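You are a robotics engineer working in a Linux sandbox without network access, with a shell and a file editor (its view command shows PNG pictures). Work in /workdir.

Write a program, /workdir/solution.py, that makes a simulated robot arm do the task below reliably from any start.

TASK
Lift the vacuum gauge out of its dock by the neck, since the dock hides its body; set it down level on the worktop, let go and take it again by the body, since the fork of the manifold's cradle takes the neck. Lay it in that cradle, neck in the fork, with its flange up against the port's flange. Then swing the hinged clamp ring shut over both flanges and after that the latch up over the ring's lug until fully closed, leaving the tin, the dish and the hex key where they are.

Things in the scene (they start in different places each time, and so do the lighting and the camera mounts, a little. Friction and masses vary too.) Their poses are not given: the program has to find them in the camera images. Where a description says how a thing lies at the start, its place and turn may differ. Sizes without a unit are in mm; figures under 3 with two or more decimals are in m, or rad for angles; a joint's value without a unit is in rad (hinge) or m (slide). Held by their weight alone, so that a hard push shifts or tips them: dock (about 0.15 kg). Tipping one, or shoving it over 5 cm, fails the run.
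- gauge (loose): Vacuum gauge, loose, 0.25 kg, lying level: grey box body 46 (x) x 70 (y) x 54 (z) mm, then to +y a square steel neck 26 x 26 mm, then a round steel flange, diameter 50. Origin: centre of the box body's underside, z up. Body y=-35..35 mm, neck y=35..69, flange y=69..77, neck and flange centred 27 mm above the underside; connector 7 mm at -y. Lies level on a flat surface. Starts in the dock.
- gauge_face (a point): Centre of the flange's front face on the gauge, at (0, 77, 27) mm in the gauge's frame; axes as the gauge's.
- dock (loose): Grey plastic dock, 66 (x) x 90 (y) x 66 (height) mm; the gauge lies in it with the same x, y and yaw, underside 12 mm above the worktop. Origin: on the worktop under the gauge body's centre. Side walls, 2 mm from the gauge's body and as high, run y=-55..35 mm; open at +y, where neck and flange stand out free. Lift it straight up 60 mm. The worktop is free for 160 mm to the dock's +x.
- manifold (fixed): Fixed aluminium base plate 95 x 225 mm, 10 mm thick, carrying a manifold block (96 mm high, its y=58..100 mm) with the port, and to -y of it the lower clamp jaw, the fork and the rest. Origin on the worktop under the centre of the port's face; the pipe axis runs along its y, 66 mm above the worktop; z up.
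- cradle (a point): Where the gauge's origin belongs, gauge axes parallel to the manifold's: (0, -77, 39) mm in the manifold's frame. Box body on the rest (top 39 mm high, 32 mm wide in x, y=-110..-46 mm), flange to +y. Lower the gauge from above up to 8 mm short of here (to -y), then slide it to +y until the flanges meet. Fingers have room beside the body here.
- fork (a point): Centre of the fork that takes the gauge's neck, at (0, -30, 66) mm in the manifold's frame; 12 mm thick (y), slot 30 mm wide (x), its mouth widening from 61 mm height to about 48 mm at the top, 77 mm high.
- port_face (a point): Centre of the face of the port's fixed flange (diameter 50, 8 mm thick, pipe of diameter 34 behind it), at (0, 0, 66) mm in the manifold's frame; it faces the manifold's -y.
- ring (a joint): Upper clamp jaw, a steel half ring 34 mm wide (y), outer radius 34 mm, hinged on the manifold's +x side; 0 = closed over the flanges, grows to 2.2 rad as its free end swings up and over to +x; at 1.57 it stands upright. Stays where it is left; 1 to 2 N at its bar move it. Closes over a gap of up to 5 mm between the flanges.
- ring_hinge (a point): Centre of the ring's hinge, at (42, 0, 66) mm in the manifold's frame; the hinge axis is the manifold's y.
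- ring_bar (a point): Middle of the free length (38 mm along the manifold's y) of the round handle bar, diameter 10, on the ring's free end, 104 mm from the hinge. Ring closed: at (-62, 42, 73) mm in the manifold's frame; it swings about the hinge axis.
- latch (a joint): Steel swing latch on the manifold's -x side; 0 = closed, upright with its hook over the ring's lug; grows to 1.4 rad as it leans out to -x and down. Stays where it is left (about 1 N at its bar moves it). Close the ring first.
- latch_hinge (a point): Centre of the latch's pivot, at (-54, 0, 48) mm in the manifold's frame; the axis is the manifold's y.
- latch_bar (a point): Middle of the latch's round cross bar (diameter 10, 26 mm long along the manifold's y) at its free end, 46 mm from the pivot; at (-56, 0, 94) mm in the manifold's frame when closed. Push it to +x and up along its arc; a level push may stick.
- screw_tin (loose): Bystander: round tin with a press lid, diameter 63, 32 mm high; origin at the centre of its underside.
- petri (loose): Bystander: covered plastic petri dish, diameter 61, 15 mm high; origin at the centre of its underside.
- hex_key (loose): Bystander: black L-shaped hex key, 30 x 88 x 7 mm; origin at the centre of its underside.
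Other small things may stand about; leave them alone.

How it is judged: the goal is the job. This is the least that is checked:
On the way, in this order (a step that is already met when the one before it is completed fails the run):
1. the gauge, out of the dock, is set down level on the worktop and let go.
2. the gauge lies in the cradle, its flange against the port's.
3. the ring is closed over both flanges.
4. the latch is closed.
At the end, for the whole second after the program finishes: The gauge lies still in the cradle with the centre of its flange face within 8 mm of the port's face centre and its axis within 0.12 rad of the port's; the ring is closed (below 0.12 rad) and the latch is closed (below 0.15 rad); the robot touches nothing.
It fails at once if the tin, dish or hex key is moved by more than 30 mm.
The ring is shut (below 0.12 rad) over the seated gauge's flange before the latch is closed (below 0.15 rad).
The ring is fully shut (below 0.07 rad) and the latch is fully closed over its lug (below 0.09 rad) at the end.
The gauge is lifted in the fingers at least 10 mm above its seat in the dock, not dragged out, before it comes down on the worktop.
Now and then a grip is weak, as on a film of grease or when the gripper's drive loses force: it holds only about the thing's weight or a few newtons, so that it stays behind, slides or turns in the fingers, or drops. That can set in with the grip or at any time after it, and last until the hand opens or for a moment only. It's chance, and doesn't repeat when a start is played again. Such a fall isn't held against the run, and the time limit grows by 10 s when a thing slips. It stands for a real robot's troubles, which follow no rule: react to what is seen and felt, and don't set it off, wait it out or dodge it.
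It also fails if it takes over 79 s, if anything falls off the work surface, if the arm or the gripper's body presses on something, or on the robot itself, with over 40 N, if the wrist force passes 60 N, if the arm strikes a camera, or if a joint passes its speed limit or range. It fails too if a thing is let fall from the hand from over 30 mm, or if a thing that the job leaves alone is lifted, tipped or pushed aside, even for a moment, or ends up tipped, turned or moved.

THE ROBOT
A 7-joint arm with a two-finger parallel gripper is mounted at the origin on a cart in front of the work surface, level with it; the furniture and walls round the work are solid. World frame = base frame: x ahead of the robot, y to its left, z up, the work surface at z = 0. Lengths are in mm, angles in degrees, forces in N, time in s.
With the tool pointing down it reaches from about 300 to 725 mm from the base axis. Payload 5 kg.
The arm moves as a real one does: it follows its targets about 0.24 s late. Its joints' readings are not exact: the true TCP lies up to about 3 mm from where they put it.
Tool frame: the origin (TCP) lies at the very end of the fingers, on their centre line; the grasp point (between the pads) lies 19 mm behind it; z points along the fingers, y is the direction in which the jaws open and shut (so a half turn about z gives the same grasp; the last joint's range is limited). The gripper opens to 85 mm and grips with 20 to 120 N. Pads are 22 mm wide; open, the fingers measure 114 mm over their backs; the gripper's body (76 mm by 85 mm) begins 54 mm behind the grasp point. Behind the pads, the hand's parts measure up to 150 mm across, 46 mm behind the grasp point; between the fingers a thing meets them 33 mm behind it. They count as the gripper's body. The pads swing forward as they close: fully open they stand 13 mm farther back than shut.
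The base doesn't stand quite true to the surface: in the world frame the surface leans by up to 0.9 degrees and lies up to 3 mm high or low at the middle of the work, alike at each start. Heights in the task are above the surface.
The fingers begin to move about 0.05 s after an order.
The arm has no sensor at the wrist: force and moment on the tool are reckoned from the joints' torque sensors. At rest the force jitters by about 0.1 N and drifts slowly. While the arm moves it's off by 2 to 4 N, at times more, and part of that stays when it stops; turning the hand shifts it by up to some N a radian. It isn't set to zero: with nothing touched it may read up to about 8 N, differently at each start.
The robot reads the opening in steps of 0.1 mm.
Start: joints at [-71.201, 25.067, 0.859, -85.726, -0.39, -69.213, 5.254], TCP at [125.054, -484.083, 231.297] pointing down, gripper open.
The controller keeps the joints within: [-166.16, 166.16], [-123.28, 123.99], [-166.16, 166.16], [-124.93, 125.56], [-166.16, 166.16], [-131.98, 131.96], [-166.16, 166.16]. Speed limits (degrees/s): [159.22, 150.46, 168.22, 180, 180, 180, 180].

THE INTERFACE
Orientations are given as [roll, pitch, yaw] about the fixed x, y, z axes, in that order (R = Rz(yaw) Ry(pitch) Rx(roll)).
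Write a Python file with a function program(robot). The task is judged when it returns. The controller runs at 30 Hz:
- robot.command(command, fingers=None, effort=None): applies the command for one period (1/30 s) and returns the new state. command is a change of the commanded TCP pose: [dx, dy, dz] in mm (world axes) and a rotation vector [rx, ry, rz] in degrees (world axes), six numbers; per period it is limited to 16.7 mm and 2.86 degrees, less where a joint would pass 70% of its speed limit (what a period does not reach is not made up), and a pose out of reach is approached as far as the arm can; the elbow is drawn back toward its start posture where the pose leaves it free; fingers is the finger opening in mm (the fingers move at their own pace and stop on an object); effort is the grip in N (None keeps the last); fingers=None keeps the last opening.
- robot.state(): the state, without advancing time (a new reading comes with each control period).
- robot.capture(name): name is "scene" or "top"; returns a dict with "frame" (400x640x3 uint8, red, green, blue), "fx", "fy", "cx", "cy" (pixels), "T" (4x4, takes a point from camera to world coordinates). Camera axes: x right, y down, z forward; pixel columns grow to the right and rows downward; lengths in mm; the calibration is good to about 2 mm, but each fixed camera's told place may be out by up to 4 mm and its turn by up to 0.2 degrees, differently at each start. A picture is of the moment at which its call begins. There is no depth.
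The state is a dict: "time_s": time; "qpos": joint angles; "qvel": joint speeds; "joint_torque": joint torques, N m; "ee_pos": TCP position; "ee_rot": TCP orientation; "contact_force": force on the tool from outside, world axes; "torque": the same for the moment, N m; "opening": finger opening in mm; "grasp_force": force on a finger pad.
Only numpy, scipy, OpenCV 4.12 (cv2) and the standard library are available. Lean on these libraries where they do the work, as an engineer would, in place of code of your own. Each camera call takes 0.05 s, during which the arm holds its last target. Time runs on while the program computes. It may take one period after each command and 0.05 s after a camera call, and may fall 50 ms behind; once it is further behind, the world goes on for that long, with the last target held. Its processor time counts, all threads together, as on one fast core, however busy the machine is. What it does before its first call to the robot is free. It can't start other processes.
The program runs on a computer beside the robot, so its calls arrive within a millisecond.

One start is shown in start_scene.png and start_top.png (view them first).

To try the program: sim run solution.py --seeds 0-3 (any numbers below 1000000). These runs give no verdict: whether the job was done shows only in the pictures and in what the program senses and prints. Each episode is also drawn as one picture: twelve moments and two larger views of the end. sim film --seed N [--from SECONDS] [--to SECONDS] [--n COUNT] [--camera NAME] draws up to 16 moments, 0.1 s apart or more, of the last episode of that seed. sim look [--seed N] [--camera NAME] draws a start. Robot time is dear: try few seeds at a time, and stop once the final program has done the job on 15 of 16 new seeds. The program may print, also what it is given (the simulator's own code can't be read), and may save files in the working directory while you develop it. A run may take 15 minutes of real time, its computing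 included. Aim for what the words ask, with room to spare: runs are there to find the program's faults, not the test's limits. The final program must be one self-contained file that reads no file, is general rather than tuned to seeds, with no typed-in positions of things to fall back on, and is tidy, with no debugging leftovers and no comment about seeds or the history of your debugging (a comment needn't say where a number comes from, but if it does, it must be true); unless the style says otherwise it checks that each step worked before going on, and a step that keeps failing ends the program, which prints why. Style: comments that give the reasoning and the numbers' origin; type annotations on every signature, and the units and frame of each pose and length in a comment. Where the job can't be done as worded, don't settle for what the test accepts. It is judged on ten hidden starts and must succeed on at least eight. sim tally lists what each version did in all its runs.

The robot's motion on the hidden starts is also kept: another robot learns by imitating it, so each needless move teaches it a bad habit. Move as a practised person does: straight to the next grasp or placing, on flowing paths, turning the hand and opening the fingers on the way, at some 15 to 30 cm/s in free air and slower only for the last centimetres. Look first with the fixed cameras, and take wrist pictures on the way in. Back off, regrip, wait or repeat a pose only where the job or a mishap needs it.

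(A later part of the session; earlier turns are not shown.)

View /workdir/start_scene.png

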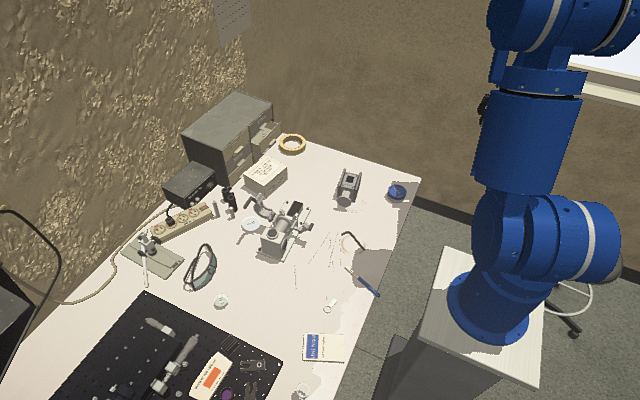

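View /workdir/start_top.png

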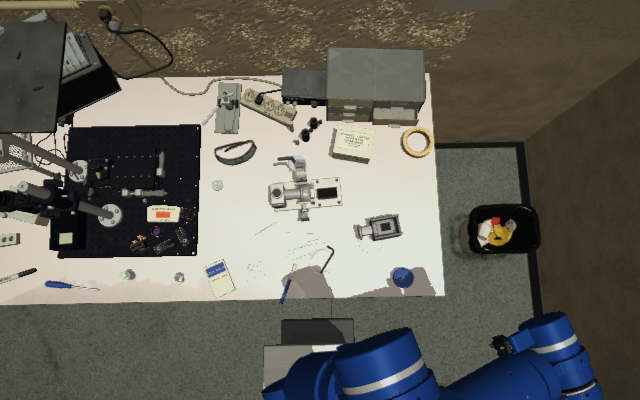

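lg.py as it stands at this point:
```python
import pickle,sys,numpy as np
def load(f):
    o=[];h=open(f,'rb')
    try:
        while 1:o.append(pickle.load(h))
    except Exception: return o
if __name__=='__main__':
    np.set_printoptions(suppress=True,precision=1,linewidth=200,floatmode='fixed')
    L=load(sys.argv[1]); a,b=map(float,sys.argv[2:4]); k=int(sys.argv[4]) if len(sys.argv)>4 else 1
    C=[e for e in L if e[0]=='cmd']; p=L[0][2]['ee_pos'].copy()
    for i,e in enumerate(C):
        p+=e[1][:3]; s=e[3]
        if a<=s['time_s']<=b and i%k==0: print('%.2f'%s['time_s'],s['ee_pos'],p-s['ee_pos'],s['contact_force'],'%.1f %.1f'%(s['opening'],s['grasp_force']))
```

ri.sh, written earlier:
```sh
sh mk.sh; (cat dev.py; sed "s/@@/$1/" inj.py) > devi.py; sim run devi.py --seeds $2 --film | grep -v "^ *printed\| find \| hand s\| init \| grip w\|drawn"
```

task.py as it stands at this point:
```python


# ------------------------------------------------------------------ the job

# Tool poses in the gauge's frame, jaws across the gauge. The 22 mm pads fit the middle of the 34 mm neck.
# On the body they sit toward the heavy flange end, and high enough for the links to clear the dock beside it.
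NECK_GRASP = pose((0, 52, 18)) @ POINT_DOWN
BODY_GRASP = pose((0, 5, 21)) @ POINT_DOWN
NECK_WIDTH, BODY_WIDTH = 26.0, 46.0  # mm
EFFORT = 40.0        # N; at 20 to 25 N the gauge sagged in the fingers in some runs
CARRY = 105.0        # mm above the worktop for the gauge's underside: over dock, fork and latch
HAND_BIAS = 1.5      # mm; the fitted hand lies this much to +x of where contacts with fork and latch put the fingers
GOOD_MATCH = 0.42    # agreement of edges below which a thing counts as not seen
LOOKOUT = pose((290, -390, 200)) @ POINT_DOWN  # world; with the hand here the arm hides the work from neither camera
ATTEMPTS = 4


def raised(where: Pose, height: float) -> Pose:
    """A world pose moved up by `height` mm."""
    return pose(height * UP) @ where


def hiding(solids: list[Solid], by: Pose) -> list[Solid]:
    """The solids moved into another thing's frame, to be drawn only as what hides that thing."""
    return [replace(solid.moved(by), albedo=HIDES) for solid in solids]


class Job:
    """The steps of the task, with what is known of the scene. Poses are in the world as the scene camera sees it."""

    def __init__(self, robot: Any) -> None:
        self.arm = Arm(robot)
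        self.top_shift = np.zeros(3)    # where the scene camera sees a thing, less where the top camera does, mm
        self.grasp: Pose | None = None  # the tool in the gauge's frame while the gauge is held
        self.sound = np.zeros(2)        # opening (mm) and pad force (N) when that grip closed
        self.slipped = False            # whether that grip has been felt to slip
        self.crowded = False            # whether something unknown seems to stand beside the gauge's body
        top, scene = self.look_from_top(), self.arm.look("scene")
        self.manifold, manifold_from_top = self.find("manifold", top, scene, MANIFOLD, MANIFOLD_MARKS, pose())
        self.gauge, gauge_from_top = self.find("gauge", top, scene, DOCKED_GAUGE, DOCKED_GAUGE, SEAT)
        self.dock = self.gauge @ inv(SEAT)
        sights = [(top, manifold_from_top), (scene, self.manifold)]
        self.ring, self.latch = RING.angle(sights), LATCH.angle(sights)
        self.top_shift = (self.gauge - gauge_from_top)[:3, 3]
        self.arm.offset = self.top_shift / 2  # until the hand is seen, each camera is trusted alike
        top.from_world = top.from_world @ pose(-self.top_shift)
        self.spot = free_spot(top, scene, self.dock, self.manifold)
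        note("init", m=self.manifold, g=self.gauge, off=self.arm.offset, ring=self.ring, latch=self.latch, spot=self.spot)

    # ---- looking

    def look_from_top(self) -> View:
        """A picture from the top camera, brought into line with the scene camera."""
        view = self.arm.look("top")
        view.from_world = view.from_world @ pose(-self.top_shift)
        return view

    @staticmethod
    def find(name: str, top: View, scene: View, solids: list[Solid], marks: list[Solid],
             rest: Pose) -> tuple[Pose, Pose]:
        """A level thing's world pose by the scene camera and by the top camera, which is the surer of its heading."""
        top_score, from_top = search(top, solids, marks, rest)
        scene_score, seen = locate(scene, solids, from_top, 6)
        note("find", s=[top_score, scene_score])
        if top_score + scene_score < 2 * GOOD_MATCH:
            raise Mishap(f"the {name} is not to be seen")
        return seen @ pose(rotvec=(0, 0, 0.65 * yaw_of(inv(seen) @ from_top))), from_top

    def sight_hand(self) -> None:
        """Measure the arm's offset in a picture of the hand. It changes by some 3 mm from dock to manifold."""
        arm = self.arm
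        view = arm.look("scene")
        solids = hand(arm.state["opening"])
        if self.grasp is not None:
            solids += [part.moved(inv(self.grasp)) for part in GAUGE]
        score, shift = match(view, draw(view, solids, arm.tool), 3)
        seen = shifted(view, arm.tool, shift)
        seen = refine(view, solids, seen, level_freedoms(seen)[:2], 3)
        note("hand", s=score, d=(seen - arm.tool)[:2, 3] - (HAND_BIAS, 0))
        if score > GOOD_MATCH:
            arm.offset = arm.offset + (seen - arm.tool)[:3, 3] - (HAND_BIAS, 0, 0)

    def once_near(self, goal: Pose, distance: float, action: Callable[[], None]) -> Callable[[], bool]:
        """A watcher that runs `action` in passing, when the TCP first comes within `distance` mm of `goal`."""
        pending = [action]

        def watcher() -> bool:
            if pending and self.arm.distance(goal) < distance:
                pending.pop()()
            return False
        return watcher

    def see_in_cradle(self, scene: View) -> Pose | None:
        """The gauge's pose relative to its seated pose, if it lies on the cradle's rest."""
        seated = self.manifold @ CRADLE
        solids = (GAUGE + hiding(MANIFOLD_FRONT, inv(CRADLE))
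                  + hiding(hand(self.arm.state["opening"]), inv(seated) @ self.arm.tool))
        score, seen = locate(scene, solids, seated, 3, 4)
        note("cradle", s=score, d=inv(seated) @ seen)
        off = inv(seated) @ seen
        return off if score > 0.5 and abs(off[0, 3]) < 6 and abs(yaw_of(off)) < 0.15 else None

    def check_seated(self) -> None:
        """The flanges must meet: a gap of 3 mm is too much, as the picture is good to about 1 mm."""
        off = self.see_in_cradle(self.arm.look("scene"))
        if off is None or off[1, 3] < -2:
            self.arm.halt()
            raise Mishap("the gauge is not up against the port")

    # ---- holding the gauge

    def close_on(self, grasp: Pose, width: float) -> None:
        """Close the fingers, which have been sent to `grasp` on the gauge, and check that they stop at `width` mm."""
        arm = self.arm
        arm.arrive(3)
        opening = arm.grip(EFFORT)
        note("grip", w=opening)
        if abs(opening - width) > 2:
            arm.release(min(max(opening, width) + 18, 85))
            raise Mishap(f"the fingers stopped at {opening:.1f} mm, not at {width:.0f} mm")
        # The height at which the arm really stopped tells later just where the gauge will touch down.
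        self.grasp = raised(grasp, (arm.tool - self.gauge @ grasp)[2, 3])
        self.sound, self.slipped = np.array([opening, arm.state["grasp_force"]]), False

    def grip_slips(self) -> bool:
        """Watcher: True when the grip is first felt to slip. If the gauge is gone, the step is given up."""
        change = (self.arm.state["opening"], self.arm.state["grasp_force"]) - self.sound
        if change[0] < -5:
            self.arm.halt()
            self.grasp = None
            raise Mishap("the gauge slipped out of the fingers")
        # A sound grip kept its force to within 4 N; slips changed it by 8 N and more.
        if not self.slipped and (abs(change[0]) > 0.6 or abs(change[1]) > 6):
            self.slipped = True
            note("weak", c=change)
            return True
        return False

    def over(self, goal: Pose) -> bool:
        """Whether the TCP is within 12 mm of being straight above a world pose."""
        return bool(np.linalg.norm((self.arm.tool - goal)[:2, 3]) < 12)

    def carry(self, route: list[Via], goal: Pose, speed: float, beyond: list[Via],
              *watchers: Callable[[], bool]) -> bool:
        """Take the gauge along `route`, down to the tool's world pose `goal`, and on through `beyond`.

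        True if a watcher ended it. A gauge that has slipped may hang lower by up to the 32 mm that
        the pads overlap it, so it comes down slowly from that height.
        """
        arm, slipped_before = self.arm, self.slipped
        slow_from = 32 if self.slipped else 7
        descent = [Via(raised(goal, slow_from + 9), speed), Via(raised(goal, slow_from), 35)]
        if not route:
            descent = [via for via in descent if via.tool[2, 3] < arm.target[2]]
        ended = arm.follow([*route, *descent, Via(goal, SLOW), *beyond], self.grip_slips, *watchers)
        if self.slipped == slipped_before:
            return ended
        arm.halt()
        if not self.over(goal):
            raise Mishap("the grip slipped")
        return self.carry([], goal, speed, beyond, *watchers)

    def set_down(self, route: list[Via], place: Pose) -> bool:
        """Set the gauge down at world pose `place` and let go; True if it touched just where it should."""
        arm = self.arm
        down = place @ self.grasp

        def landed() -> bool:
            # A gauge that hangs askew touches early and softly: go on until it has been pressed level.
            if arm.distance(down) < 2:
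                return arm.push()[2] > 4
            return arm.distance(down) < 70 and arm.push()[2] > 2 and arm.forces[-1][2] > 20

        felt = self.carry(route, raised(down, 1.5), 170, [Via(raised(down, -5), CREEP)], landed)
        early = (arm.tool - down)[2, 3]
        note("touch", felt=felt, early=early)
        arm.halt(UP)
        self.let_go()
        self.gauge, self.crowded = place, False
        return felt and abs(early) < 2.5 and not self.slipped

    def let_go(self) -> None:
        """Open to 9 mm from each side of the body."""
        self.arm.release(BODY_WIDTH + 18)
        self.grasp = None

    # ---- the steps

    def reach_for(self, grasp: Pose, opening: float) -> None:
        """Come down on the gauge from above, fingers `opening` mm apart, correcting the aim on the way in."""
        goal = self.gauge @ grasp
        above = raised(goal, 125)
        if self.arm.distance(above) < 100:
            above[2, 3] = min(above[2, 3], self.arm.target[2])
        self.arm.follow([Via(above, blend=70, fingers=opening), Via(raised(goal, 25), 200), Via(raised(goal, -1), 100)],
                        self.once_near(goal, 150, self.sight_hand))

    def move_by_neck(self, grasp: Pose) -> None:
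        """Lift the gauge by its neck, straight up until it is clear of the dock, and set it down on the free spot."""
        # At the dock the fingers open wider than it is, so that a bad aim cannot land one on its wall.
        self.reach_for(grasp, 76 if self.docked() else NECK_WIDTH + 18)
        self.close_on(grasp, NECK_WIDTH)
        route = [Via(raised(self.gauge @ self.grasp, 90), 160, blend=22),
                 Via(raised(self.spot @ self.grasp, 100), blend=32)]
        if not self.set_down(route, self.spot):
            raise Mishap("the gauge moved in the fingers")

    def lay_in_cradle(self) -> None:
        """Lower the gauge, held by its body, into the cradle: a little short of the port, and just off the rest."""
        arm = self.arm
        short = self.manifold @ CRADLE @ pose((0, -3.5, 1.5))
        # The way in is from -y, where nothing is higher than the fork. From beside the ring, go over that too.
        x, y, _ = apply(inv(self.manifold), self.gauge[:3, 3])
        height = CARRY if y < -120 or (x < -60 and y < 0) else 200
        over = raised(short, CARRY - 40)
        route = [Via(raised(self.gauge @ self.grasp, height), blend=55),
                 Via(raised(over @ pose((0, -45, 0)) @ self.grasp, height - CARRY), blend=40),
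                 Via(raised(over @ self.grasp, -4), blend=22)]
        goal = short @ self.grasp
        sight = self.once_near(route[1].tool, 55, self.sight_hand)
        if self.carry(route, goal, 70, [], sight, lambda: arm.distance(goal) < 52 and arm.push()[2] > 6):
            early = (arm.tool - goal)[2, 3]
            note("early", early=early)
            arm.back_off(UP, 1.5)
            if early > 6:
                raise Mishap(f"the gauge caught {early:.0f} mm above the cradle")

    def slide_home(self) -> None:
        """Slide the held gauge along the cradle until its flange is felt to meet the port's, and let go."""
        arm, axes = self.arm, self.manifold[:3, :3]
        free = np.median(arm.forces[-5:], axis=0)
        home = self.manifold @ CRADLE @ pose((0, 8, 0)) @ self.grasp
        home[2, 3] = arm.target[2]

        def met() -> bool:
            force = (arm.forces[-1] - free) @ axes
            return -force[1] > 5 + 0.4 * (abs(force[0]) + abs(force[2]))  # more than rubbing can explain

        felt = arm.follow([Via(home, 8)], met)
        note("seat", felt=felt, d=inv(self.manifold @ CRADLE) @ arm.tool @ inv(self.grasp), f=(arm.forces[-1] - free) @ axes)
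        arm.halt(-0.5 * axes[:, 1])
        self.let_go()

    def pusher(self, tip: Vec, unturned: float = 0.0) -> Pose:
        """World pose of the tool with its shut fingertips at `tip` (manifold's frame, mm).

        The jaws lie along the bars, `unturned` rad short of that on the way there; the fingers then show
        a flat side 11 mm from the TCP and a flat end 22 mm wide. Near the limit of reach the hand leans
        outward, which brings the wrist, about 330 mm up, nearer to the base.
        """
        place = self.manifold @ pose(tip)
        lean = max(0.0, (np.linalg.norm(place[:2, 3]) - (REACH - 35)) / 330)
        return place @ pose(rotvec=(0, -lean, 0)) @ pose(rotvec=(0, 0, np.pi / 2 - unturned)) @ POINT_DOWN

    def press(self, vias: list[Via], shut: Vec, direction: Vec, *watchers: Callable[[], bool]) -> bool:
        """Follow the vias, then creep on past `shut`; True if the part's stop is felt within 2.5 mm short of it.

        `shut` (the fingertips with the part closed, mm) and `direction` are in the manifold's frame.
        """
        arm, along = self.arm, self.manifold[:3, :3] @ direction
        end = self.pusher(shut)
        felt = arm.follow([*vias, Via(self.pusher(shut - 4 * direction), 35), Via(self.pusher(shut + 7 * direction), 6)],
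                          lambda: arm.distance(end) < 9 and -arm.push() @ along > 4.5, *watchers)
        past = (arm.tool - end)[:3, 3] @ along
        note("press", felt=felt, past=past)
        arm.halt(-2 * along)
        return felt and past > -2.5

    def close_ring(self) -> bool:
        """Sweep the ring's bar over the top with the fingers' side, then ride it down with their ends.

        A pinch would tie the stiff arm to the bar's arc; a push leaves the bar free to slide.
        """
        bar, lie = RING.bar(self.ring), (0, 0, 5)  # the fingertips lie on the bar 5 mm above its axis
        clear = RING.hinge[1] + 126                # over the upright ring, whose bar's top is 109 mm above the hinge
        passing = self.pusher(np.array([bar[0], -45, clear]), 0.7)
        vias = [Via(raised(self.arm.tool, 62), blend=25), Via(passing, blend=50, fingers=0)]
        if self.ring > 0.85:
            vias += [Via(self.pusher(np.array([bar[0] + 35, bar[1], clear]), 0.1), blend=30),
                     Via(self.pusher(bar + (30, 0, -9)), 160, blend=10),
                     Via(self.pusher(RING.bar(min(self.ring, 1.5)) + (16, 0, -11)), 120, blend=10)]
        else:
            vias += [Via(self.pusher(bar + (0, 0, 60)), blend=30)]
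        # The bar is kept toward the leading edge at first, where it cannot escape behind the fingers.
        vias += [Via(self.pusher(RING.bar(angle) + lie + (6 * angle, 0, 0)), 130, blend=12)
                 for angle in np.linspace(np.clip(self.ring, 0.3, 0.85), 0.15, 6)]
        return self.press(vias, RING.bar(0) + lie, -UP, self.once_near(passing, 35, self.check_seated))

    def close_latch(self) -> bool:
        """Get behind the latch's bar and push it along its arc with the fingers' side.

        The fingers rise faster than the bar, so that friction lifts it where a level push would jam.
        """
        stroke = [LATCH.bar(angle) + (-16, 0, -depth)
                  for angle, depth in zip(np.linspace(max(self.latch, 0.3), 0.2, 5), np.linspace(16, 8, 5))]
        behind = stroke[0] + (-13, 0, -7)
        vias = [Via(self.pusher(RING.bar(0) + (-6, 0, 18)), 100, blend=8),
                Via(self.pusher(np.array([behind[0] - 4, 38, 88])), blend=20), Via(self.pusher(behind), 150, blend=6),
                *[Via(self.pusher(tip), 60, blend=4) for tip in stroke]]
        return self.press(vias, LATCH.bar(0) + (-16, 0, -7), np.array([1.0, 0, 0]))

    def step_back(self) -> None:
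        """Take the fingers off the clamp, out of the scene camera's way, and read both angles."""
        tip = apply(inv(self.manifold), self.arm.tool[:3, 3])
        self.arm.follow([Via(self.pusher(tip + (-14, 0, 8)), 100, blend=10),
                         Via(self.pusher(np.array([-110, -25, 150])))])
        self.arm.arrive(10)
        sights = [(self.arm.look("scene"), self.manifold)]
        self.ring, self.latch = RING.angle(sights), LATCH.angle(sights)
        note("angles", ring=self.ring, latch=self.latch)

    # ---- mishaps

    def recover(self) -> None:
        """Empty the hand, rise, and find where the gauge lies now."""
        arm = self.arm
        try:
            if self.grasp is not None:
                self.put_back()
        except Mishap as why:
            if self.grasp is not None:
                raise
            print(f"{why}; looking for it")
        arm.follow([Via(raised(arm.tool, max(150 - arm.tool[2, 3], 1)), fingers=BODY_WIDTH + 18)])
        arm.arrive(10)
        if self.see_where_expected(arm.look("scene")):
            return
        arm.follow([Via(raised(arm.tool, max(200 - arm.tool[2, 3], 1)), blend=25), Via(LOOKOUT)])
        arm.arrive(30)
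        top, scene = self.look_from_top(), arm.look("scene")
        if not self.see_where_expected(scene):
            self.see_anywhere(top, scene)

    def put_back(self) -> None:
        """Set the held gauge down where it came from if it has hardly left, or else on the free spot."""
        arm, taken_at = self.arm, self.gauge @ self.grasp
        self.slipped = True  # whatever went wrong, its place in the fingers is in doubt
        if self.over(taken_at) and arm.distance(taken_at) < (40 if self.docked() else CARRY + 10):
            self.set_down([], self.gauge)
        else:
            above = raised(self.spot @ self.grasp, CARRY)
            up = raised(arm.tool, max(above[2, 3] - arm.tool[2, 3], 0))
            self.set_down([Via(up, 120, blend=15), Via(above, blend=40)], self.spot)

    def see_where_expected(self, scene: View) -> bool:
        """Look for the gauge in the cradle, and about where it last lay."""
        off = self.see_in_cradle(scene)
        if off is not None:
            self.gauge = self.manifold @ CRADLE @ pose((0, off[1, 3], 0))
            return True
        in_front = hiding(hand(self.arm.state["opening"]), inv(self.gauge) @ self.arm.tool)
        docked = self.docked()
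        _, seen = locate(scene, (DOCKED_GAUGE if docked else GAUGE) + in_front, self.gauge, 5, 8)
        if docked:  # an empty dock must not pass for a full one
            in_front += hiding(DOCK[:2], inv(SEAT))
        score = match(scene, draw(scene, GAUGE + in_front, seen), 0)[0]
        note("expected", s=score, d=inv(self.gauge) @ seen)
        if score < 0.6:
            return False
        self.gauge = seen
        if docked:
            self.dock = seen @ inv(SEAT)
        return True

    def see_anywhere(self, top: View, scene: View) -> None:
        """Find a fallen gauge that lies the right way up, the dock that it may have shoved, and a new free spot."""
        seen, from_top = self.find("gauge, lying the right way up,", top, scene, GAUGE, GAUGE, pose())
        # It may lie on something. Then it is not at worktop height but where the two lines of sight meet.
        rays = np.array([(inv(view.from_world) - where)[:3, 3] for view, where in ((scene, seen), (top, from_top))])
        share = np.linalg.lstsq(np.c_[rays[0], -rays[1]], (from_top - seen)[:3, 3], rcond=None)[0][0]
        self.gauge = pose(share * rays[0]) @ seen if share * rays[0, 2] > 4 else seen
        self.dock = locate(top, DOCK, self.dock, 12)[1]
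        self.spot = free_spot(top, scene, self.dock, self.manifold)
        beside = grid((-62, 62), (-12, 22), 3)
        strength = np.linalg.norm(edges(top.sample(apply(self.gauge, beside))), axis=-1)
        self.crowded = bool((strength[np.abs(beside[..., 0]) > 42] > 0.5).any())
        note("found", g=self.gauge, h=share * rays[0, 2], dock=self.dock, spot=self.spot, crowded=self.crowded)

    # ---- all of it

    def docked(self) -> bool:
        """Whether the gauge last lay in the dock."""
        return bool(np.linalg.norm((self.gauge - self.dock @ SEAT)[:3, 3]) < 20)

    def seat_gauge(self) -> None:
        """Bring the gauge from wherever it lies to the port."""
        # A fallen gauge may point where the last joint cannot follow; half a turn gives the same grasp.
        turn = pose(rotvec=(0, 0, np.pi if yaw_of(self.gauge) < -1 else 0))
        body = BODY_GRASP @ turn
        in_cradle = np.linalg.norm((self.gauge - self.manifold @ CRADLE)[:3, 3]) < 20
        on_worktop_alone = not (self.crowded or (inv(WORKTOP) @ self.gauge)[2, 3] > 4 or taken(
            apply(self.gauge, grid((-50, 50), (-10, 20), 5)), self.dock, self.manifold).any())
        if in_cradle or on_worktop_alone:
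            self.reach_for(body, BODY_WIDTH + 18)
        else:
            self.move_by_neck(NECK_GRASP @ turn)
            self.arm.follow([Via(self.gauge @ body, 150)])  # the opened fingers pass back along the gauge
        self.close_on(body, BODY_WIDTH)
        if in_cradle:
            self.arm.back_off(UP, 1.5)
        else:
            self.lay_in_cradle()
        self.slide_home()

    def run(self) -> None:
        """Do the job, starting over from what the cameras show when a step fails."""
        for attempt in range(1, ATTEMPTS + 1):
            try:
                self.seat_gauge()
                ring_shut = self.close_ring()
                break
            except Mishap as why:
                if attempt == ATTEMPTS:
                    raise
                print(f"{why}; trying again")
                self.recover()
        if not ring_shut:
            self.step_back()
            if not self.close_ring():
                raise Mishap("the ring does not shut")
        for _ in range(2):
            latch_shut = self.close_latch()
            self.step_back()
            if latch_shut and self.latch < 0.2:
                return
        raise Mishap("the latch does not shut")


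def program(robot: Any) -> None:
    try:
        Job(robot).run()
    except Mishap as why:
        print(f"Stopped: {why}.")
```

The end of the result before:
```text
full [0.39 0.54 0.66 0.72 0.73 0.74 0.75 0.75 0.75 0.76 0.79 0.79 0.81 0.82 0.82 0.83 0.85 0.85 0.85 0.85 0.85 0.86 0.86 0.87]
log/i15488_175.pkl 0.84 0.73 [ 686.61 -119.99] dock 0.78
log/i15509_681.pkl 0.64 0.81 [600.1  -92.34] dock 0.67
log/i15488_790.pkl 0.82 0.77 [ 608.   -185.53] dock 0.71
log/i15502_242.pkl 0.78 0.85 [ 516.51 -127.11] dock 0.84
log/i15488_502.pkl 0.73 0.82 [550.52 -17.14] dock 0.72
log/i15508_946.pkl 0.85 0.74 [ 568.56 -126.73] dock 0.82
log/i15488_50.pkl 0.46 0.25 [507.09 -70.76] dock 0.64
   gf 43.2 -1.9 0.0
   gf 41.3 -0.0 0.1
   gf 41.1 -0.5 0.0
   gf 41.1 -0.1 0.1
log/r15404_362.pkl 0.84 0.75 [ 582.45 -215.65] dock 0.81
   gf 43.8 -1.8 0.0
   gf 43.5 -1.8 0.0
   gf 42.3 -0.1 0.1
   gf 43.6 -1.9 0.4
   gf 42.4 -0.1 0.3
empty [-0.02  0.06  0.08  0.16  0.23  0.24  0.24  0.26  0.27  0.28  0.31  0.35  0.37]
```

```bash
cd /workdir; sed -i 's/kept its force to within 4 N/kept its force to within 2 N/; s/abs(change\[1\]) > 6/abs(change[1]) > 5/' task.py; sh ri.sh "[(26,0.2,1.0,0.7),(26,0.7,0.5,0.1),(26,1.3,0.5,0.1),(26,2.0,1.0,0.5),(46,0.2,1.0,0.7),(46,0.8,1.0,0.5),(46,1.2,0.5,0.1),(46,2.4,0.5,0.1)]" 30-41
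```

```text
seed 30: ran (23.46 s, 0.76 s of it while the program computed)
  peaks (forces smoothed over 0.04 s; joint_speed as a share of its limit): {'wrist_N': 10.98, 'joint_speed': 0.29}
    log/i15710_728.pkl (26, 1.3, 0.5, 0.1)
    inject 5.71 [ 575. -173.  129.]
    7.71 touch felt=1.0 early=0.18
    13.16 seat felt=1.0 d=[-0.1, 1.4, 1.9, -0.2, -0.0, 0.1] f=[-1.54, -7.68, -1.84]
    14.68 cradle s=0.83 d=[0.6, 0.5, 0.0, -0.0, 0.0, 1.1]
    18.44 press felt=1.0 past=0.43
    21.27 press felt=1.0 past=1.04
    22.16 angles ring=-0.01 latch=0.01
seed 31: ran (32.79 s, 0.72 s of it while the program computed)
  peaks (forces smoothed over 0.04 s; joint_speed as a share of its limit): {'wrist_N': 35.64, 'joint_speed': 0.31}
    log/i15710_76.pkl (46, 1.2, 0.5, 0.1)
    7.78 touch felt=1.0 early=-0.01
    inject 10.24 [ 630. -220.  131.]
    10.31 weak c=[0.4, -28.05]
    the grip slipped; trying again
    15.28 touch felt=1.0 early=4.83
    16.49 cradle s=0.27 d=[-0.3, -20.9, 0.0, -0.0, 0.0, 0.4]
    16.49 expected s=0.73 d=[-0.8, -2.0, 0.0, -0.0, 0.0, 1.0]
    22.69 seat felt=1.0 d=[0.3, 2.1, 1.8, -0.1, -0.1, 0.1] f=[-0.92, -6.18, -0.33]
    24.18 cradle s=0.78 d=[0.7, 1.0, 0.0, -0.0, 0.0, 1.0]
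    27.84 press felt=1.0 past=0.17
    30.61 press felt=1.0 past=1.26
    31.49 angles ring=-0.08 latch=0.04
seed 32: ran (23.03 s, 0.7 s of it while the program computed)
  peaks (forces smoothed over 0.04 s; joint_speed as a share of its limit): {'wrist_N': 19.42, 'joint_speed': 0.3}
    log/i15710_245.pkl (46, 2.4, 0.5, 0.1)
    7.72 touch felt=1.0 early=0.03
    inject 11.4 [498.  -0.  81.]
    12.67 seat felt=1.0 d=[-0.2, -1.8, 2.0, -0.1, 0.0, 0.0] f=[1.56, -10.09, 0.04]
    14.15 cradle s=0.85 d=[-0.9, 0.3, -0.0, -0.0, 0.0, 2.0]
    17.75 press felt=1.0 past=0.19
    20.85 press felt=1.0 past=1.75
    21.73 angles ring=0.02 latch=0.02
seed 33: ran (23.61 s, 0.81 s of it while the program computed)
  peaks (forces smoothed over 0.04 s; joint_speed as a share of its limit): {'wrist_N': 21.28, 'joint_speed': 0.32}
    log/i15710_558.pkl (26, 0.7, 0.5, 0.1)
    inject 5.39 [ 578. -134.   78.]
    8.19 touch felt=1.0 early=1.33
    13.78 seat felt=1.0 d=[-0.9, 2.1, 1.3, -0.1, 0.0, -0.2] f=[13.11, -14.4, 1.94]
    15.22 cradle s=0.85 d=[-0.8, 1.2, -0.0, 0.0, -0.0, -0.1]
    18.59 press felt=1.0 past=0.14
    21.43 press felt=1.0 past=1.68
    22.31 angles ring=-0.01 latch=0.03
seed 34: ran (24.32 s, 0.82 s of it while the program computed)
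  peaks (forces smoothed over 0.04 s; joint_speed as a share of its limit): {'wrist_N': 30.17, 'joint_speed': 0.3}
    log/i15737_502.pkl (26, 2.0, 1.0, 0.5)
    inject 6.43 [ 593. -121.   43.]
    6.50 weak c=[0.67, -31.5]
    7.50 touch felt=1.0 early=14.79
    the gauge moved in the fingers; trying again
    8.78 cradle s=0.26 d=[5.5, 14.7, 0.0, -0.0, 0.0, 0.0]
    8.78 expected s=0.88 d=[0.8, 1.3, -0.0, -0.0, 0.0, 0.6]
    14.38 seat felt=1.0 d=[0.1, -0.4, 2.2, -0.1, -0.0, 0.0] f=[0.13, -7.93, 0.4]
    15.87 cradle s=0.77 d=[1.4, 0.8, 0.0, -0.0, 0.0, 1.0]
    19.57 press felt=1.0 past=0.21
    22.13 press felt=1.0 past=0.36
    23.02 angles ring=0.04 latch=-0.0
seed 35: ran (27.36 s, 0.72 s of it while the program computed)
  peaks (forces smoothed over 0.04 s; joint_speed as a share of its limit): {'wrist_N': 19.55, 'joint_speed': 0.31}
    log/i15739_779.pkl (46, 0.2, 1.0, 0.7)
    7.64 touch felt=1.0 early=0.01
    inject 9.11 [ 626. -219.   23.]
    9.18 weak c=[0.67, -42.15]
    the grip slipped; trying again
    9.88 touch felt=1.0 early=1.2
    11.06 cradle s=0.18 d=[6.4, 9.8, 0.0, -0.0, 0.0, 3.9]
    11.06 expected s=0.78 d=[0.7, -0.4, 0.0, -0.0, 0.0, 0.4]
    17.29 seat felt=1.0 d=[-0.6, 1.8, 1.9, -0.2, 0.0, -0.0] f=[2.7, -9.35, -1.14]
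    18.81 cradle s=0.76 d=[0.2, 0.0, 0.0, -0.0, 0.0, 1.1]
    22.61 press felt=1.0 past=0.05
    25.18 press felt=1.0 past=-0.2
    26.06 angles ring=-0.1 latch=-0.01
seed 36: ran (23.57 s, 0.74 s of it while the program computed)
  peaks (forces smoothed over 0.04 s; joint_speed as a share of its limit): {'wrist_N': 21.98, 'joint_speed': 0.32}
    log/i15742_890.pkl (26, 0.7, 0.5, 0.1)
    inject 5.19 [ 491. -127.   83.]
    7.86 touch felt=1.0 early=0.66
    13.41 seat felt=1.0 d=[-0.4, 3.5, 1.1, -0.2, 0.1, -0.0] f=[0.78, -5.98, 0.92]
    14.86 cradle s=0.8 d=[0.7, 1.4, -0.0, -0.0, 0.0, 1.0]
    18.59 press felt=1.0 past=0.36
    21.39 press felt=1.0 past=-0.58
    22.27 angles ring=-0.01 latch=0.06
seed 37: ran (28.85 s, 0.75 s of it while the program computed)
  peaks (forces smoothed over 0.04 s; joint_speed as a share of its limit): {'wrist_N': 9.52, 'joint_speed': 0.31}
    log/i15745_836.pkl (46, 1.2, 0.5, 0.1)
    4.90 weak c=[0.13, -9.4]
    the grip slipped; trying again
    6.97 touch felt=1.0 early=1.77
    8.25 cradle s=0.16 d=[5.5, 12.7, 0.0, -0.0, 0.0, 5.7]
    8.25 expected s=0.8 d=[0.5, -1.2, 0.0, -0.0, 0.0, 0.4]
    13.23 touch felt=1.0 early=0.13
    inject 15.67 [ 619. -187.  130.]
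    19.18 seat felt=1.0 d=[0.1, 2.6, 2.1, -0.1, -0.0, 0.1] f=[-0.32, -6.46, 1.6]
    20.63 cradle s=0.81 d=[1.2, 0.8, 0.0, 0.0, -0.0, -0.0]
    24.07 press felt=1.0 past=0.31
    26.67 press felt=1.0 past=0.15
    27.55 angles ring=-0.01 latch=-0.01
seed 38: ran (27.79 s, 0.69 s of it while the program computed)
  peaks (forces smoothed over 0.04 s; joint_speed as a share of its limit): {'wrist_N': 35.35, 'joint_speed': 0.3}
    log/i15765_336.pkl (26, 2.0, 1.0, 0.5)
    inject 6.44 [ 574. -130.   42.]
    6.51 weak c=[0.67, -30.54]
    7.54 touch felt=1.0 early=13.17
    the gauge moved in the fingers; trying again
    8.82 cradle s=0.17 d=[6.6, 13.1, 0.0, -0.0, 0.0, 3.4]
    8.82 expected s=0.78 d=[1.2, 3.8, 0.0, -0.0, 0.0, 0.9]
    10.97 weak c=[0.0, -7.24]
    the grip slipped; trying again
    the gauge slipped out of the fingers; looking for it
    12.06 cradle s=0.17 d=[6.8, 13.2, 0.0, -0.0, 0.0, 3.4]
    12.06 expected s=0.69 d=[-6.9, -5.2, 0.0, 0.0, -0.0, -0.8]
    17.73 seat felt=1.0 d=[-1.3, 1.3, 1.5, -0.1, 0.1, 0.0] f=[1.43, -5.89, 0.29]
    19.21 cradle s=0.78 d=[0.1, 0.1, 0.0, -0.0, 0.0, 0.5]
    22.88 press felt=1.0 past=0.14
    25.61 press felt=1.0 past=-0.13
    26.49 angles ring=0.01 latch=0.0
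seed 39: ran (24.01 s, 0.71 s of it while the program computed)
  peaks (forces smoothed over 0.04 s; joint_speed as a share of its limit): {'wrist_N': 39.15, 'joint_speed': 0.31}
    log/i15766_729.pkl (26, 2.0, 1.0, 0.5)
    inject 6.72 [ 508. -136.   47.]
    6.79 weak c=[0.67, -30.47]
    7.96 touch felt=1.0 early=14.76
    the gauge moved in the fingers; trying again
    9.24 cradle s=0.16 d=[7.4, -9.9, -0.0, 0.0, -0.0, -6.6]
    9.24 expected s=0.77 d=[3.4, 2.8, -0.0, -0.0, 0.0, 1.0]
    14.54 seat felt=1.0 d=[-0.1, 0.2, 2.1, -0.1, -0.0, -0.1] f=[0.8, -6.19, -0.54]
    15.99 cradle s=0.74 d=[0.7, 1.1, -0.0, -0.0, 0.0, 1.5]
    19.43 press felt=1.0 past=0.34
    21.82 press felt=1.0 past=-1.02
    22.71 angles ring=-0.0 latch=-0.0
seed 40: ran (26.83 s, 0.77 s of it while the program computed)
  peaks (forces smoothed over 0.04 s; joint_speed as a share of its limit): {'wrist_N': 17.38, 'joint_speed': 0.33}
    log/i15768_14.pkl (46, 0.2, 1.0, 0.7)
    7.82 touch felt=1.0 early=0.1
    inject 9.22 [ 628. -170.   23.]
    9.28 weak c=[0.67, -41.62]
    the grip slipped; trying again
    9.98 touch felt=1.0 early=1.01
    11.17 cradle s=0.22 d=[7.7, -4.6, -0.0, -0.0, 0.0, 2.1]
    11.17 expected s=0.72 d=[1.8, -1.3, 0.0, -0.0, 0.0, 0.6]
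    16.87 seat felt=1.0 d=[-0.5, -0.5, 1.1, -0.1, 0.0, -0.0] f=[-2.31, -9.72, -0.66]
    18.32 cradle s=0.8 d=[-1.4, 0.6, -0.0, -0.0, 0.0, 1.1]
    22.02 press felt=1.0 past=0.11
    24.65 press felt=1.0 past=1.22
    25.53 angles ring=-0.02 latch=0.02
seed 41: ran (23.86 s, 0.79 s of it while the program computed)
  peaks (forces smoothed over 0.04 s; joint_speed as a share of its limit): {'wrist_N': 13.83, 'joint_speed': 0.32}
    log/i15777_934.pkl (46, 1.2, 0.5, 0.1)
    7.84 touch felt=1.0 early=-0.04
    inject 10.31 [ 594. -156.  128.]
    13.96 seat felt=1.0 d=[-1.6, 2.4, 1.1, -0.1, 0.1, 0.0] f=[1.78, -6.64, -0.42]
    15.38 cradle s=0.73 d=[0.2, 1.0, -0.0, -0.0, 0.0, 1.0]
    19.01 press felt=1.0 past=0.34
    21.68 press felt=1.0 past=-0.14
    22.56 angles ring=0.0 latch=0.0
12 run
```

```bash
cd /workdir; python3 lg.py log/i15765_336.pkl 10.6 11.4 1 | cut -c1-100; sh ri.sh "[(26,0.8,1.0,0.5),(46,0.8,1.0,0.5),(46,1.15,1.0,0.5),(46,1.4,1.0,0.5)]" 42-49
```

```text
10.61 [ 575.1 -172.6   23.6] [-0.6  0.8  0.1] [ 5.2 -0.1 16.0] 45.4 43.0
10.64 [ 575.1 -172.6   23.7] [-0.6  0.8  0.6] [ 5.3 -0.1 14.3] 45.4 42.9
10.68 [ 575.1 -172.6   23.7] [-0.6  0.8  1.9] [ 5.7 -0.7 13.6] 45.4 42.9
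10.71 [ 575.0 -172.6   23.6] [-0.5  0.7  4.2] [3.5 0.1 3.5] 45.4 41.3
10.74 [ 574.9 -172.5   23.5] [-0.4  0.7  7.4] [ 2.1  0.1 -0.9] 45.4 41.1
10.78 [ 574.9 -172.5   23.5] [-0.4  0.7 11.4] [2.1 0.1 0.5] 45.4 41.4
10.81 [ 574.9 -172.5   23.5] [-0.4  0.7 16.2] [2.1 0.0 0.9] 45.4 41.4
10.84 [ 574.9 -172.5   23.5] [-0.4  0.7 22.0] [2.4 0.0 0.5] 45.4 41.4
10.88 [ 574.0 -172.4   23.7] [ 0.5  0.5 28.5] [ 2.4  0.4 -3.1] 45.4 40.9
10.91 [ 572.2 -172.2   24.6] [ 2.3  0.3 35.2] [ 2.8 -0.2 -3.2] 45.4 40.2
10.94 [ 570.4 -172.0   26.5] [ 4.2  0.1 41.7] [ 2.2 -0.5 -2.5] 45.4 38.5
10.97 [ 568.9 -171.9   29.5] [ 5.6  0.1 47.7] [ 2.7  0.7 -3.2] 45.4 35.7
11.01 [ 568.1 -172.1   34.0] [ 4.6  0.3 28.3] [ 2.0  1.4 -3.1] 45.4 31.9
11.04 [ 568.5 -172.6   39.8] [ 4.4  0.7 22.1] [ 1.2  1.1 -3.1] 45.3 32.1
11.07 [ 570.1 -173.3   46.0] [ 3.2  1.5 14.9] [ 3.6  1.7 -3.9] 45.0 35.9
11.11 [ 572.3 -173.9   51.7] [1.4 2.0 8.0] [ 4.0 -0.3 -1.5] 44.8 37.1
11.14 [ 574.1 -174.1   56.4] [-0.1  2.3  2.3] [ 3.6 -0.7 -1.7] 43.8 37.4
11.18 [ 575.4 -174.3   59.8] [-1.0  2.4 -2.2] [ 5.1 -1.5  1.2] 39.7 0.0
11.21 [ 575.8 -174.3   61.7] [-0.4  0.1 -2.0] [ 3.1 -1.1  0.7] 34.4 0.0
11.24 [ 575.6 -174.2   62.5] [-0.3 -0.0 -2.2] [ 3.4 -0.9  0.3] 29.1 0.0
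11.28 [ 575.2 -174.1   62.5] [ 0.2 -0.2 -0.9] [ 3.2 -1.1 -0.7] 27.9 0.0
11.31 [ 575.0 -174.0   62.7] [ 0.4 -0.2  1.1] [ 3.5 -1.1  0.1] 32.4 0.0
11.34 [ 574.9 -174.1   62.9] [ 0.5 -0.2  3.9] [ 3.6 -1.2  0.0] 37.3 0.0
11.38 [ 575.0 -174.1   63.4] [ 0.4 -0.1  7.5] [ 3.5 -1.2 -0.3] 42.2 0.0
seed 42: ran (31.69 s, 1.09 s of it while the program computed)
  peaks (forces smoothed over 0.04 s; joint_speed as a share of its limit): {'wrist_N': 19.02, 'joint_speed': 0.33}
    log/i15835_849.pkl (46, 1.15, 1.0, 0.5)
    7.68 touch felt=1.0 early=0.89
    inject 10.05 [ 628. -138.  128.]
    10.12 weak c=[0.67, -40.8]
    the grip slipped; trying again
    the gauge slipped out of the fingers; looking for it
    11.33 cradle s=0.14 d=[7.4, 13.1, 0.0, -0.0, 0.0, 2.2]
    11.33 expected s=0.16 d=[1.6, -30.2, -0.0, 0.0, -0.0, -0.0]
    13.67 cradle s=0.14 d=[7.4, 13.4, 0.0, -0.0, 0.0, 2.0]
    13.67 expected s=0.23 d=[-20.5, 26.7, -0.0, -0.0, 0.0, 8.0]
    13.99 found g=[585.8, -88.7, 1.9, 0.3, 0.2, 44.0] h=-0.41 dock=[522.9, -267.2, 1.5, 0.2, 0.3, -7.8] spot=[619.5, -226.0, 1.1, 0.2, 0.3, -7.8] crowded=0.0
    21.43 seat felt=1.0 d=[-0.8, 1.3, 0.5, -0.1, 0.1, -0.1] f=[0.35, -6.79, 0.06]
    22.84 cradle s=0.77 d=[-0.2, 0.9, -0.0, -0.0, 0.0, 1.0]
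    26.54 press felt=1.0 past=0.22
    29.51 press felt=1.0 past=0.88
    30.39 angles ring=0.07 latch=0.0
seed 43: ran (35.29 s, 1.06 s of it while the program computed)
  peaks (forces smoothed over 0.04 s; joint_speed as a share of its limit): {'wrist_N': 21.31, 'joint_speed': 0.33}
    log/i15835_504.pkl (46, 0.8, 1.0, 0.5)
    7.68 touch felt=1.0 early=0.03
    inject 9.72 [ 585. -196.  109.]
    9.78 weak c=[0.67, -38.31]
    the grip slipped; trying again
    the gauge slipped out of the fingers; looking for it
    10.90 cradle s=0.23 d=[5.9, 9.3, 0.0, -0.0, 0.0, 3.9]
    10.90 expected s=0.14 d=[1.1, -24.8, -0.0, -0.0, 0.0, 0.4]
    12.97 cradle s=0.23 d=[4.2, 13.1, -0.0, -0.0, 0.0, 4.9]
    12.97 expected s=0.23 d=[-5.5, 34.1, -0.1, 0.1, -0.0, -10.2]
    13.29 found g=[561.1, -155.5, 1.8, 0.0, 0.4, -40.7] h=1.1 dock=[485.0, -221.4, 1.9, 0.2, 0.3, -5.9] spot=[596.5, -281.2, 1.1, 0.2, 0.3, -5.9] crowded=1.0
    19.77 touch felt=1.0 early=0.23
    25.56 seat felt=1.0 d=[-0.7, 3.7, 1.9, -0.2, 0.1, -0.0] f=[-0.02, -6.19, 0.12]
    27.01 cradle s=0.83 d=[-0.3, 0.3, -0.0, -0.0, 0.0, 2.5]
    30.54 press felt=1.0 past=0.23
    33.11 press felt=1.0 past=0.02
    33.99 angles ring=0.04 latch=0.01
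seed 44: ran (34.29 s, 0.99 s of it while the program computed)
  peaks (forces smoothed over 0.04 s; joint_speed as a share of its limit): {'wrist_N': 12.77, 'joint_speed': 0.35}
    log/i15835_844.pkl (46, 0.8, 1.0, 0.5)
    7.29 touch felt=1.0 early=0.07
    inject 9.36 [ 524. -234.  106.]
    9.43 weak c=[0.67, -38.3]
    the grip slipped; trying again
    the gauge slipped out of the fingers; looking for it
    10.57 cradle s=0.17 d=[7.5, 14.6, 0.0, -0.0, 0.0, 5.2]
    10.57 expected s=0.38 d=[-6.1, 37.6, -0.0, 0.0, -0.0, -7.0]
    12.41 cradle s=0.17 d=[7.5, 14.4, 0.0, -0.0, 0.0, 5.3]
    12.41 expected s=0.33 d=[-7.6, 38.1, -0.1, 0.0, -0.0, -6.2]
    12.72 found g=[506.5, -204.3, 1.8, 0.3, 0.2, 32.3] h=-0.11 dock=[422.9, -288.2, 2.0, 0.2, 0.3, -6.9] spot=[573.1, -146.3, 1.6, 0.2, 0.3, -6.9] crowded=1.0
    18.98 touch felt=1.0 early=0.14
    24.12 seat felt=1.0 d=[-0.1, 1.1, 1.9, -0.1, 0.0, 0.1] f=[-0.05, -6.03, -0.1]
    25.64 cradle s=0.85 d=[2.7, 1.0, -0.0, -0.0, 0.0, 0.9]
    29.44 press felt=1.0 past=0.32
    32.11 press felt=1.0 past=-1.67
    32.99 angles ring=-0.05 latch=-0.0
seed 45: ran (37.12 s, 1.05 s of it while the program computed)
  peaks (forces smoothed over 0.04 s; joint_speed as a share of its limit): {'wrist_N': 13.23, 'joint_speed': 0.32}
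    log/i15835_988.pkl (46, 1.4, 1.0, 0.5)
    7.70 touch felt=1.0 early=-0.1
    inject 10.33 [615. -72. 135.]
    10.40 weak c=[0.67, -41.68]
    the grip slipped; trying again
    the gauge slipped out of the fingers; looking for it
    11.55 cradle s=0.18 d=[4.7, 18.8, -0.0, -0.0, 0.0, 0.8]
    11.55 expected s=0.1 d=[-2.5, -26.8, 0.0, 0.0, -0.0, -0.5]
    14.05 cradle s=0.18 d=[4.8, 18.5, -0.0, -0.0, 0.0, 0.9]
    14.05 expected s=0.09 d=[-2.6, -27.4, 0.0, 0.0, -0.0, -0.3]
    14.35 found g=[662.5, -135.2, 1.3, 0.2, 0.3, -3.8] h=-1.25 dock=[559.1, -300.4, 1.2, 0.3, 0.3, 3.1] spot=[518.3, -212.5, 1.8, 0.3, 0.3, 3.1] crowded=1.0
    21.17 touch felt=1.0 early=0.02
    26.82 seat felt=1.0 d=[-0.0, 2.0, 2.0, -0.1, 0.0, 0.0] f=[-0.46, -6.97, 0.22]
    28.30 cradle s=0.82 d=[0.8, 0.6, 0.0, -0.0, 0.0, 1.1]
    32.07 press felt=1.0 past=0.29
    34.93 press felt=1.0 past=0.99
    35.82 angles ring=-0.02 latch=0.03
seed 46: ran (32.12 s, 1.76 s of it while the program computed)
  peaks (forces smoothed over 0.04 s; joint_speed as a share of its limit): {'wrist_N': 47.68, 'joint_speed': 0.22}
    log/i15870_316.pkl (46, 1.4, 1.0, 0.5)
    7.73 touch felt=1.0 early=-0.07
    inject 10.38 [588. -90. 124.]
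    10.45 weak c=[0.67, -42.0]
    the gauge slipped out of the fingers; trying again
    11.67 cradle s=0.26 d=[0.4, 12.0, 0.0, -0.0, 0.0, 1.8]
    11.67 expected s=0.36 d=[-7.9, 13.2, 0.0, -0.0, 0.0, 4.3]
    13.97 cradle s=0.24 d=[-1.2, 14.2, 0.0, -0.0, 0.0, 1.9]
    13.97 expected s=0.47 d=[-8.5, 39.1, -0.1, 0.0, -0.0, -5.2]
    14.27 found g=[573.9, -165.2, 17.6, 0.2, 0.3, -7.1] h=16.0 dock=[497.3, -272.7, 1.7, 0.3, 0.3, 2.2] spot=[594.6, -305.0, 1.1, 0.3, 0.3, 2.2] crowded=1.0
    the fingers stopped at 29.9 mm, not at 26 mm; trying again
    18.40 cradle s=0.29 d=[1.7, 3.6, 0.0, -0.0, 0.0, 1.7]
    18.40 expected s=0.49 d=[-0.6, -4.3, -0.0, -0.0, 0.0, 0.6]
    20.63 cradle s=0.28 d=[-1.4, 14.4, 0.0, -0.0, 0.0, 1.8]
    20.63 expected s=0.48 d=[-1.9, -1.5, 0.0, -0.0, 0.0, 0.0]
    20.93 found g=[571.0, -167.5, 18.4, 0.2, 0.3, -10.1] h=16.83 dock=[497.1, -272.7, 1.7, 0.3, 0.3, 2.2] spot=[594.6, -311.0, 1.1, 0.3, 0.3, 2.2] crowded=1.0
    the fingers stopped at 28.3 mm, not at 26 mm; trying again
    25.10 cradle s=0.27 d=[1.7, 3.7, 0.0, -0.0, 0.0, 2.8]
    25.10 expected s=0.49 d=[0.3, -3.9, 0.0, -0.0, 0.0, 1.4]
    27.33 cradle s=0.24 d=[-1.4, 13.9, 0.0, -0.0, 0.0, 0.9]
    27.33 expected s=0.48 d=[-1.2, -0.4, 0.0, -0.0, 0.0, 0.9]
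    27.64 found g=[571.1, -169.5, 14.4, 0.2, 0.3, -10.6] h=12.86 dock=[497.1, -272.7, 1.7, 0.3, 0.3, 2.3] spot=[594.7, -310.9, 1.1, 0.3, 0.3, 2.3] crowded=1.0
    Stopped: the fingers stopped at 34.3 mm, not at 26 mm.
seed 47: ran (26.37 s, 0.82 s of it while the program computed)
  peaks (forces smoothed over 0.04 s; joint_speed as a share of its limit): {'wrist_N': 28.56, 'joint_speed': 0.32}
    log/i15871_492.pkl (26, 0.8, 1.0, 0.5)
    inject 5.33 [ 542. -170.   94.]
    5.40 weak c=[0.67, -31.56]
    the grip slipped; trying again
    10.33 touch felt=1.0 early=2.97
    11.68 cradle s=0.23 d=[-0.4, 14.8, -0.0, -0.0, 0.0, 0.8]
    11.68 expected s=0.84 d=[2.1, -3.0, -0.0, -0.0, 0.0, 1.2]
    17.48 seat felt=1.0 d=[-0.6, -2.9, 1.6, -0.2, 0.1, -0.0] f=[-1.21, -5.81, 0.75]
    19.00 cradle s=0.73 d=[-0.8, 1.1, -0.0, 0.0, -0.0, -0.2]
    22.80 press felt=1.0 past=0.09
    Stopped: the hand ran into something at [439. 252.  76.] mm.
seed 48: ran (39.73 s, 1.02 s of it while the program computed)
  peaks (forces smoothed over 0.04 s; joint_speed as a share of its limit): {'wrist_N': 15.38, 'joint_speed': 0.31}
    log/i15879_44.pkl (46, 1.4, 1.0, 0.5)
    8.13 touch felt=1.0 early=-0.2
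    inject 10.75 [562.  86. 130.]
    10.82 weak c=[0.67, -36.2]
    the grip slipped; trying again
    the gauge slipped out of the fingers; looking for it
    12.00 cradle s=0.27 d=[0.5, -11.4, 0.0, 0.0, -0.0, -4.0]
    12.00 expected s=0.24 d=[-9.6, -27.1, -0.0, 0.0, -0.0, -6.0]
    14.70 cradle s=0.22 d=[0.6, -6.8, -0.0, 0.0, -0.0, -2.9]
    14.70 expected s=0.12 d=[-2.1, -4.5, -0.0, 0.0, -0.0, -1.3]
    15.00 found g=[585.2, 4.7, 23.9, 0.3, 0.2, 23.9] h=21.8 dock=[547.3, -109.3, 2.0, 0.2, 0.3, 10.1] spot=[645.5, -113.3, 1.4, 0.2, 0.3, 10.1] crowded=1.0
    22.62 touch felt=0.0 early=-2.13
    the gauge moved in the fingers; trying again
    23.97 cradle s=0.14 d=[5.1, 6.5, -0.0, -0.0, 0.0, 3.3]
    23.97 expected s=0.87 d=[1.2, 0.5, 0.0, -0.0, 0.0, 1.3]
    29.77 seat felt=1.0 d=[-0.9, 0.1, 1.6, -0.2, 0.1, -0.1] f=[-0.0, -7.87, 0.88]
    31.22 cradle s=0.81 d=[0.2, 0.2, 0.0, -0.0, 0.0, 0.3]
    34.78 press felt=1.0 past=0.13
    37.55 press felt=1.0 past=0.76
    38.43 angles ring=-0.05 latch=0.02
seed 49: ran (36.78 s, 0.97 s of it while the program computed)
  peaks (forces smoothed over 0.04 s; joint_speed as a share of its limit): {'wrist_N': 10.94, 'joint_speed': 0.35}
    log/i15882_416.pkl (46, 0.8, 1.0, 0.5)
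    8.14 touch felt=1.0 early=-0.69
    inject 10.28 [ 654. -113.  108.]
    10.34 weak c=[0.67, -42.03]
    the grip slipped; trying again
    the gauge slipped out of the fingers; looking for it
    11.46 cradle s=0.25 d=[8.0, 8.3, 0.0, 0.0, -0.0, -0.5]
    11.46 expected s=0.09 d=[5.3, 26.0, -0.0, 0.0, -0.0, -1.7]
    13.89 cradle s=0.16 d=[5.8, 13.6, 0.0, -0.0, 0.0, 3.4]
    13.89 expected s=-0.03 d=[14.9, 21.7, 0.0, 0.0, -0.0, -0.0]
    14.18 found g=[578.5, -126.2, 1.8, 0.4, 0.1, 75.6] h=0.5 dock=[605.6, -211.4, 1.3, 0.3, 0.3, 29.3] spot=[681.9, -65.3, 1.3, 0.3, 0.3, 29.3] crowded=1.0
    21.06 touch felt=1.0 early=0.18
    26.61 seat felt=1.0 d=[-0.6, 1.6, 0.8, -0.1, 0.1, -0.0] f=[1.72, -6.44, -0.69]
    28.06 cradle s=0.76 d=[-0.5, 0.2, -0.0, 0.0, -0.0, -0.3]
    31.59 press felt=1.0 past=0.35
    34.59 press felt=1.0 past=1.23
    35.48 angles ring=0.02 latch=-0.0
8 run
```

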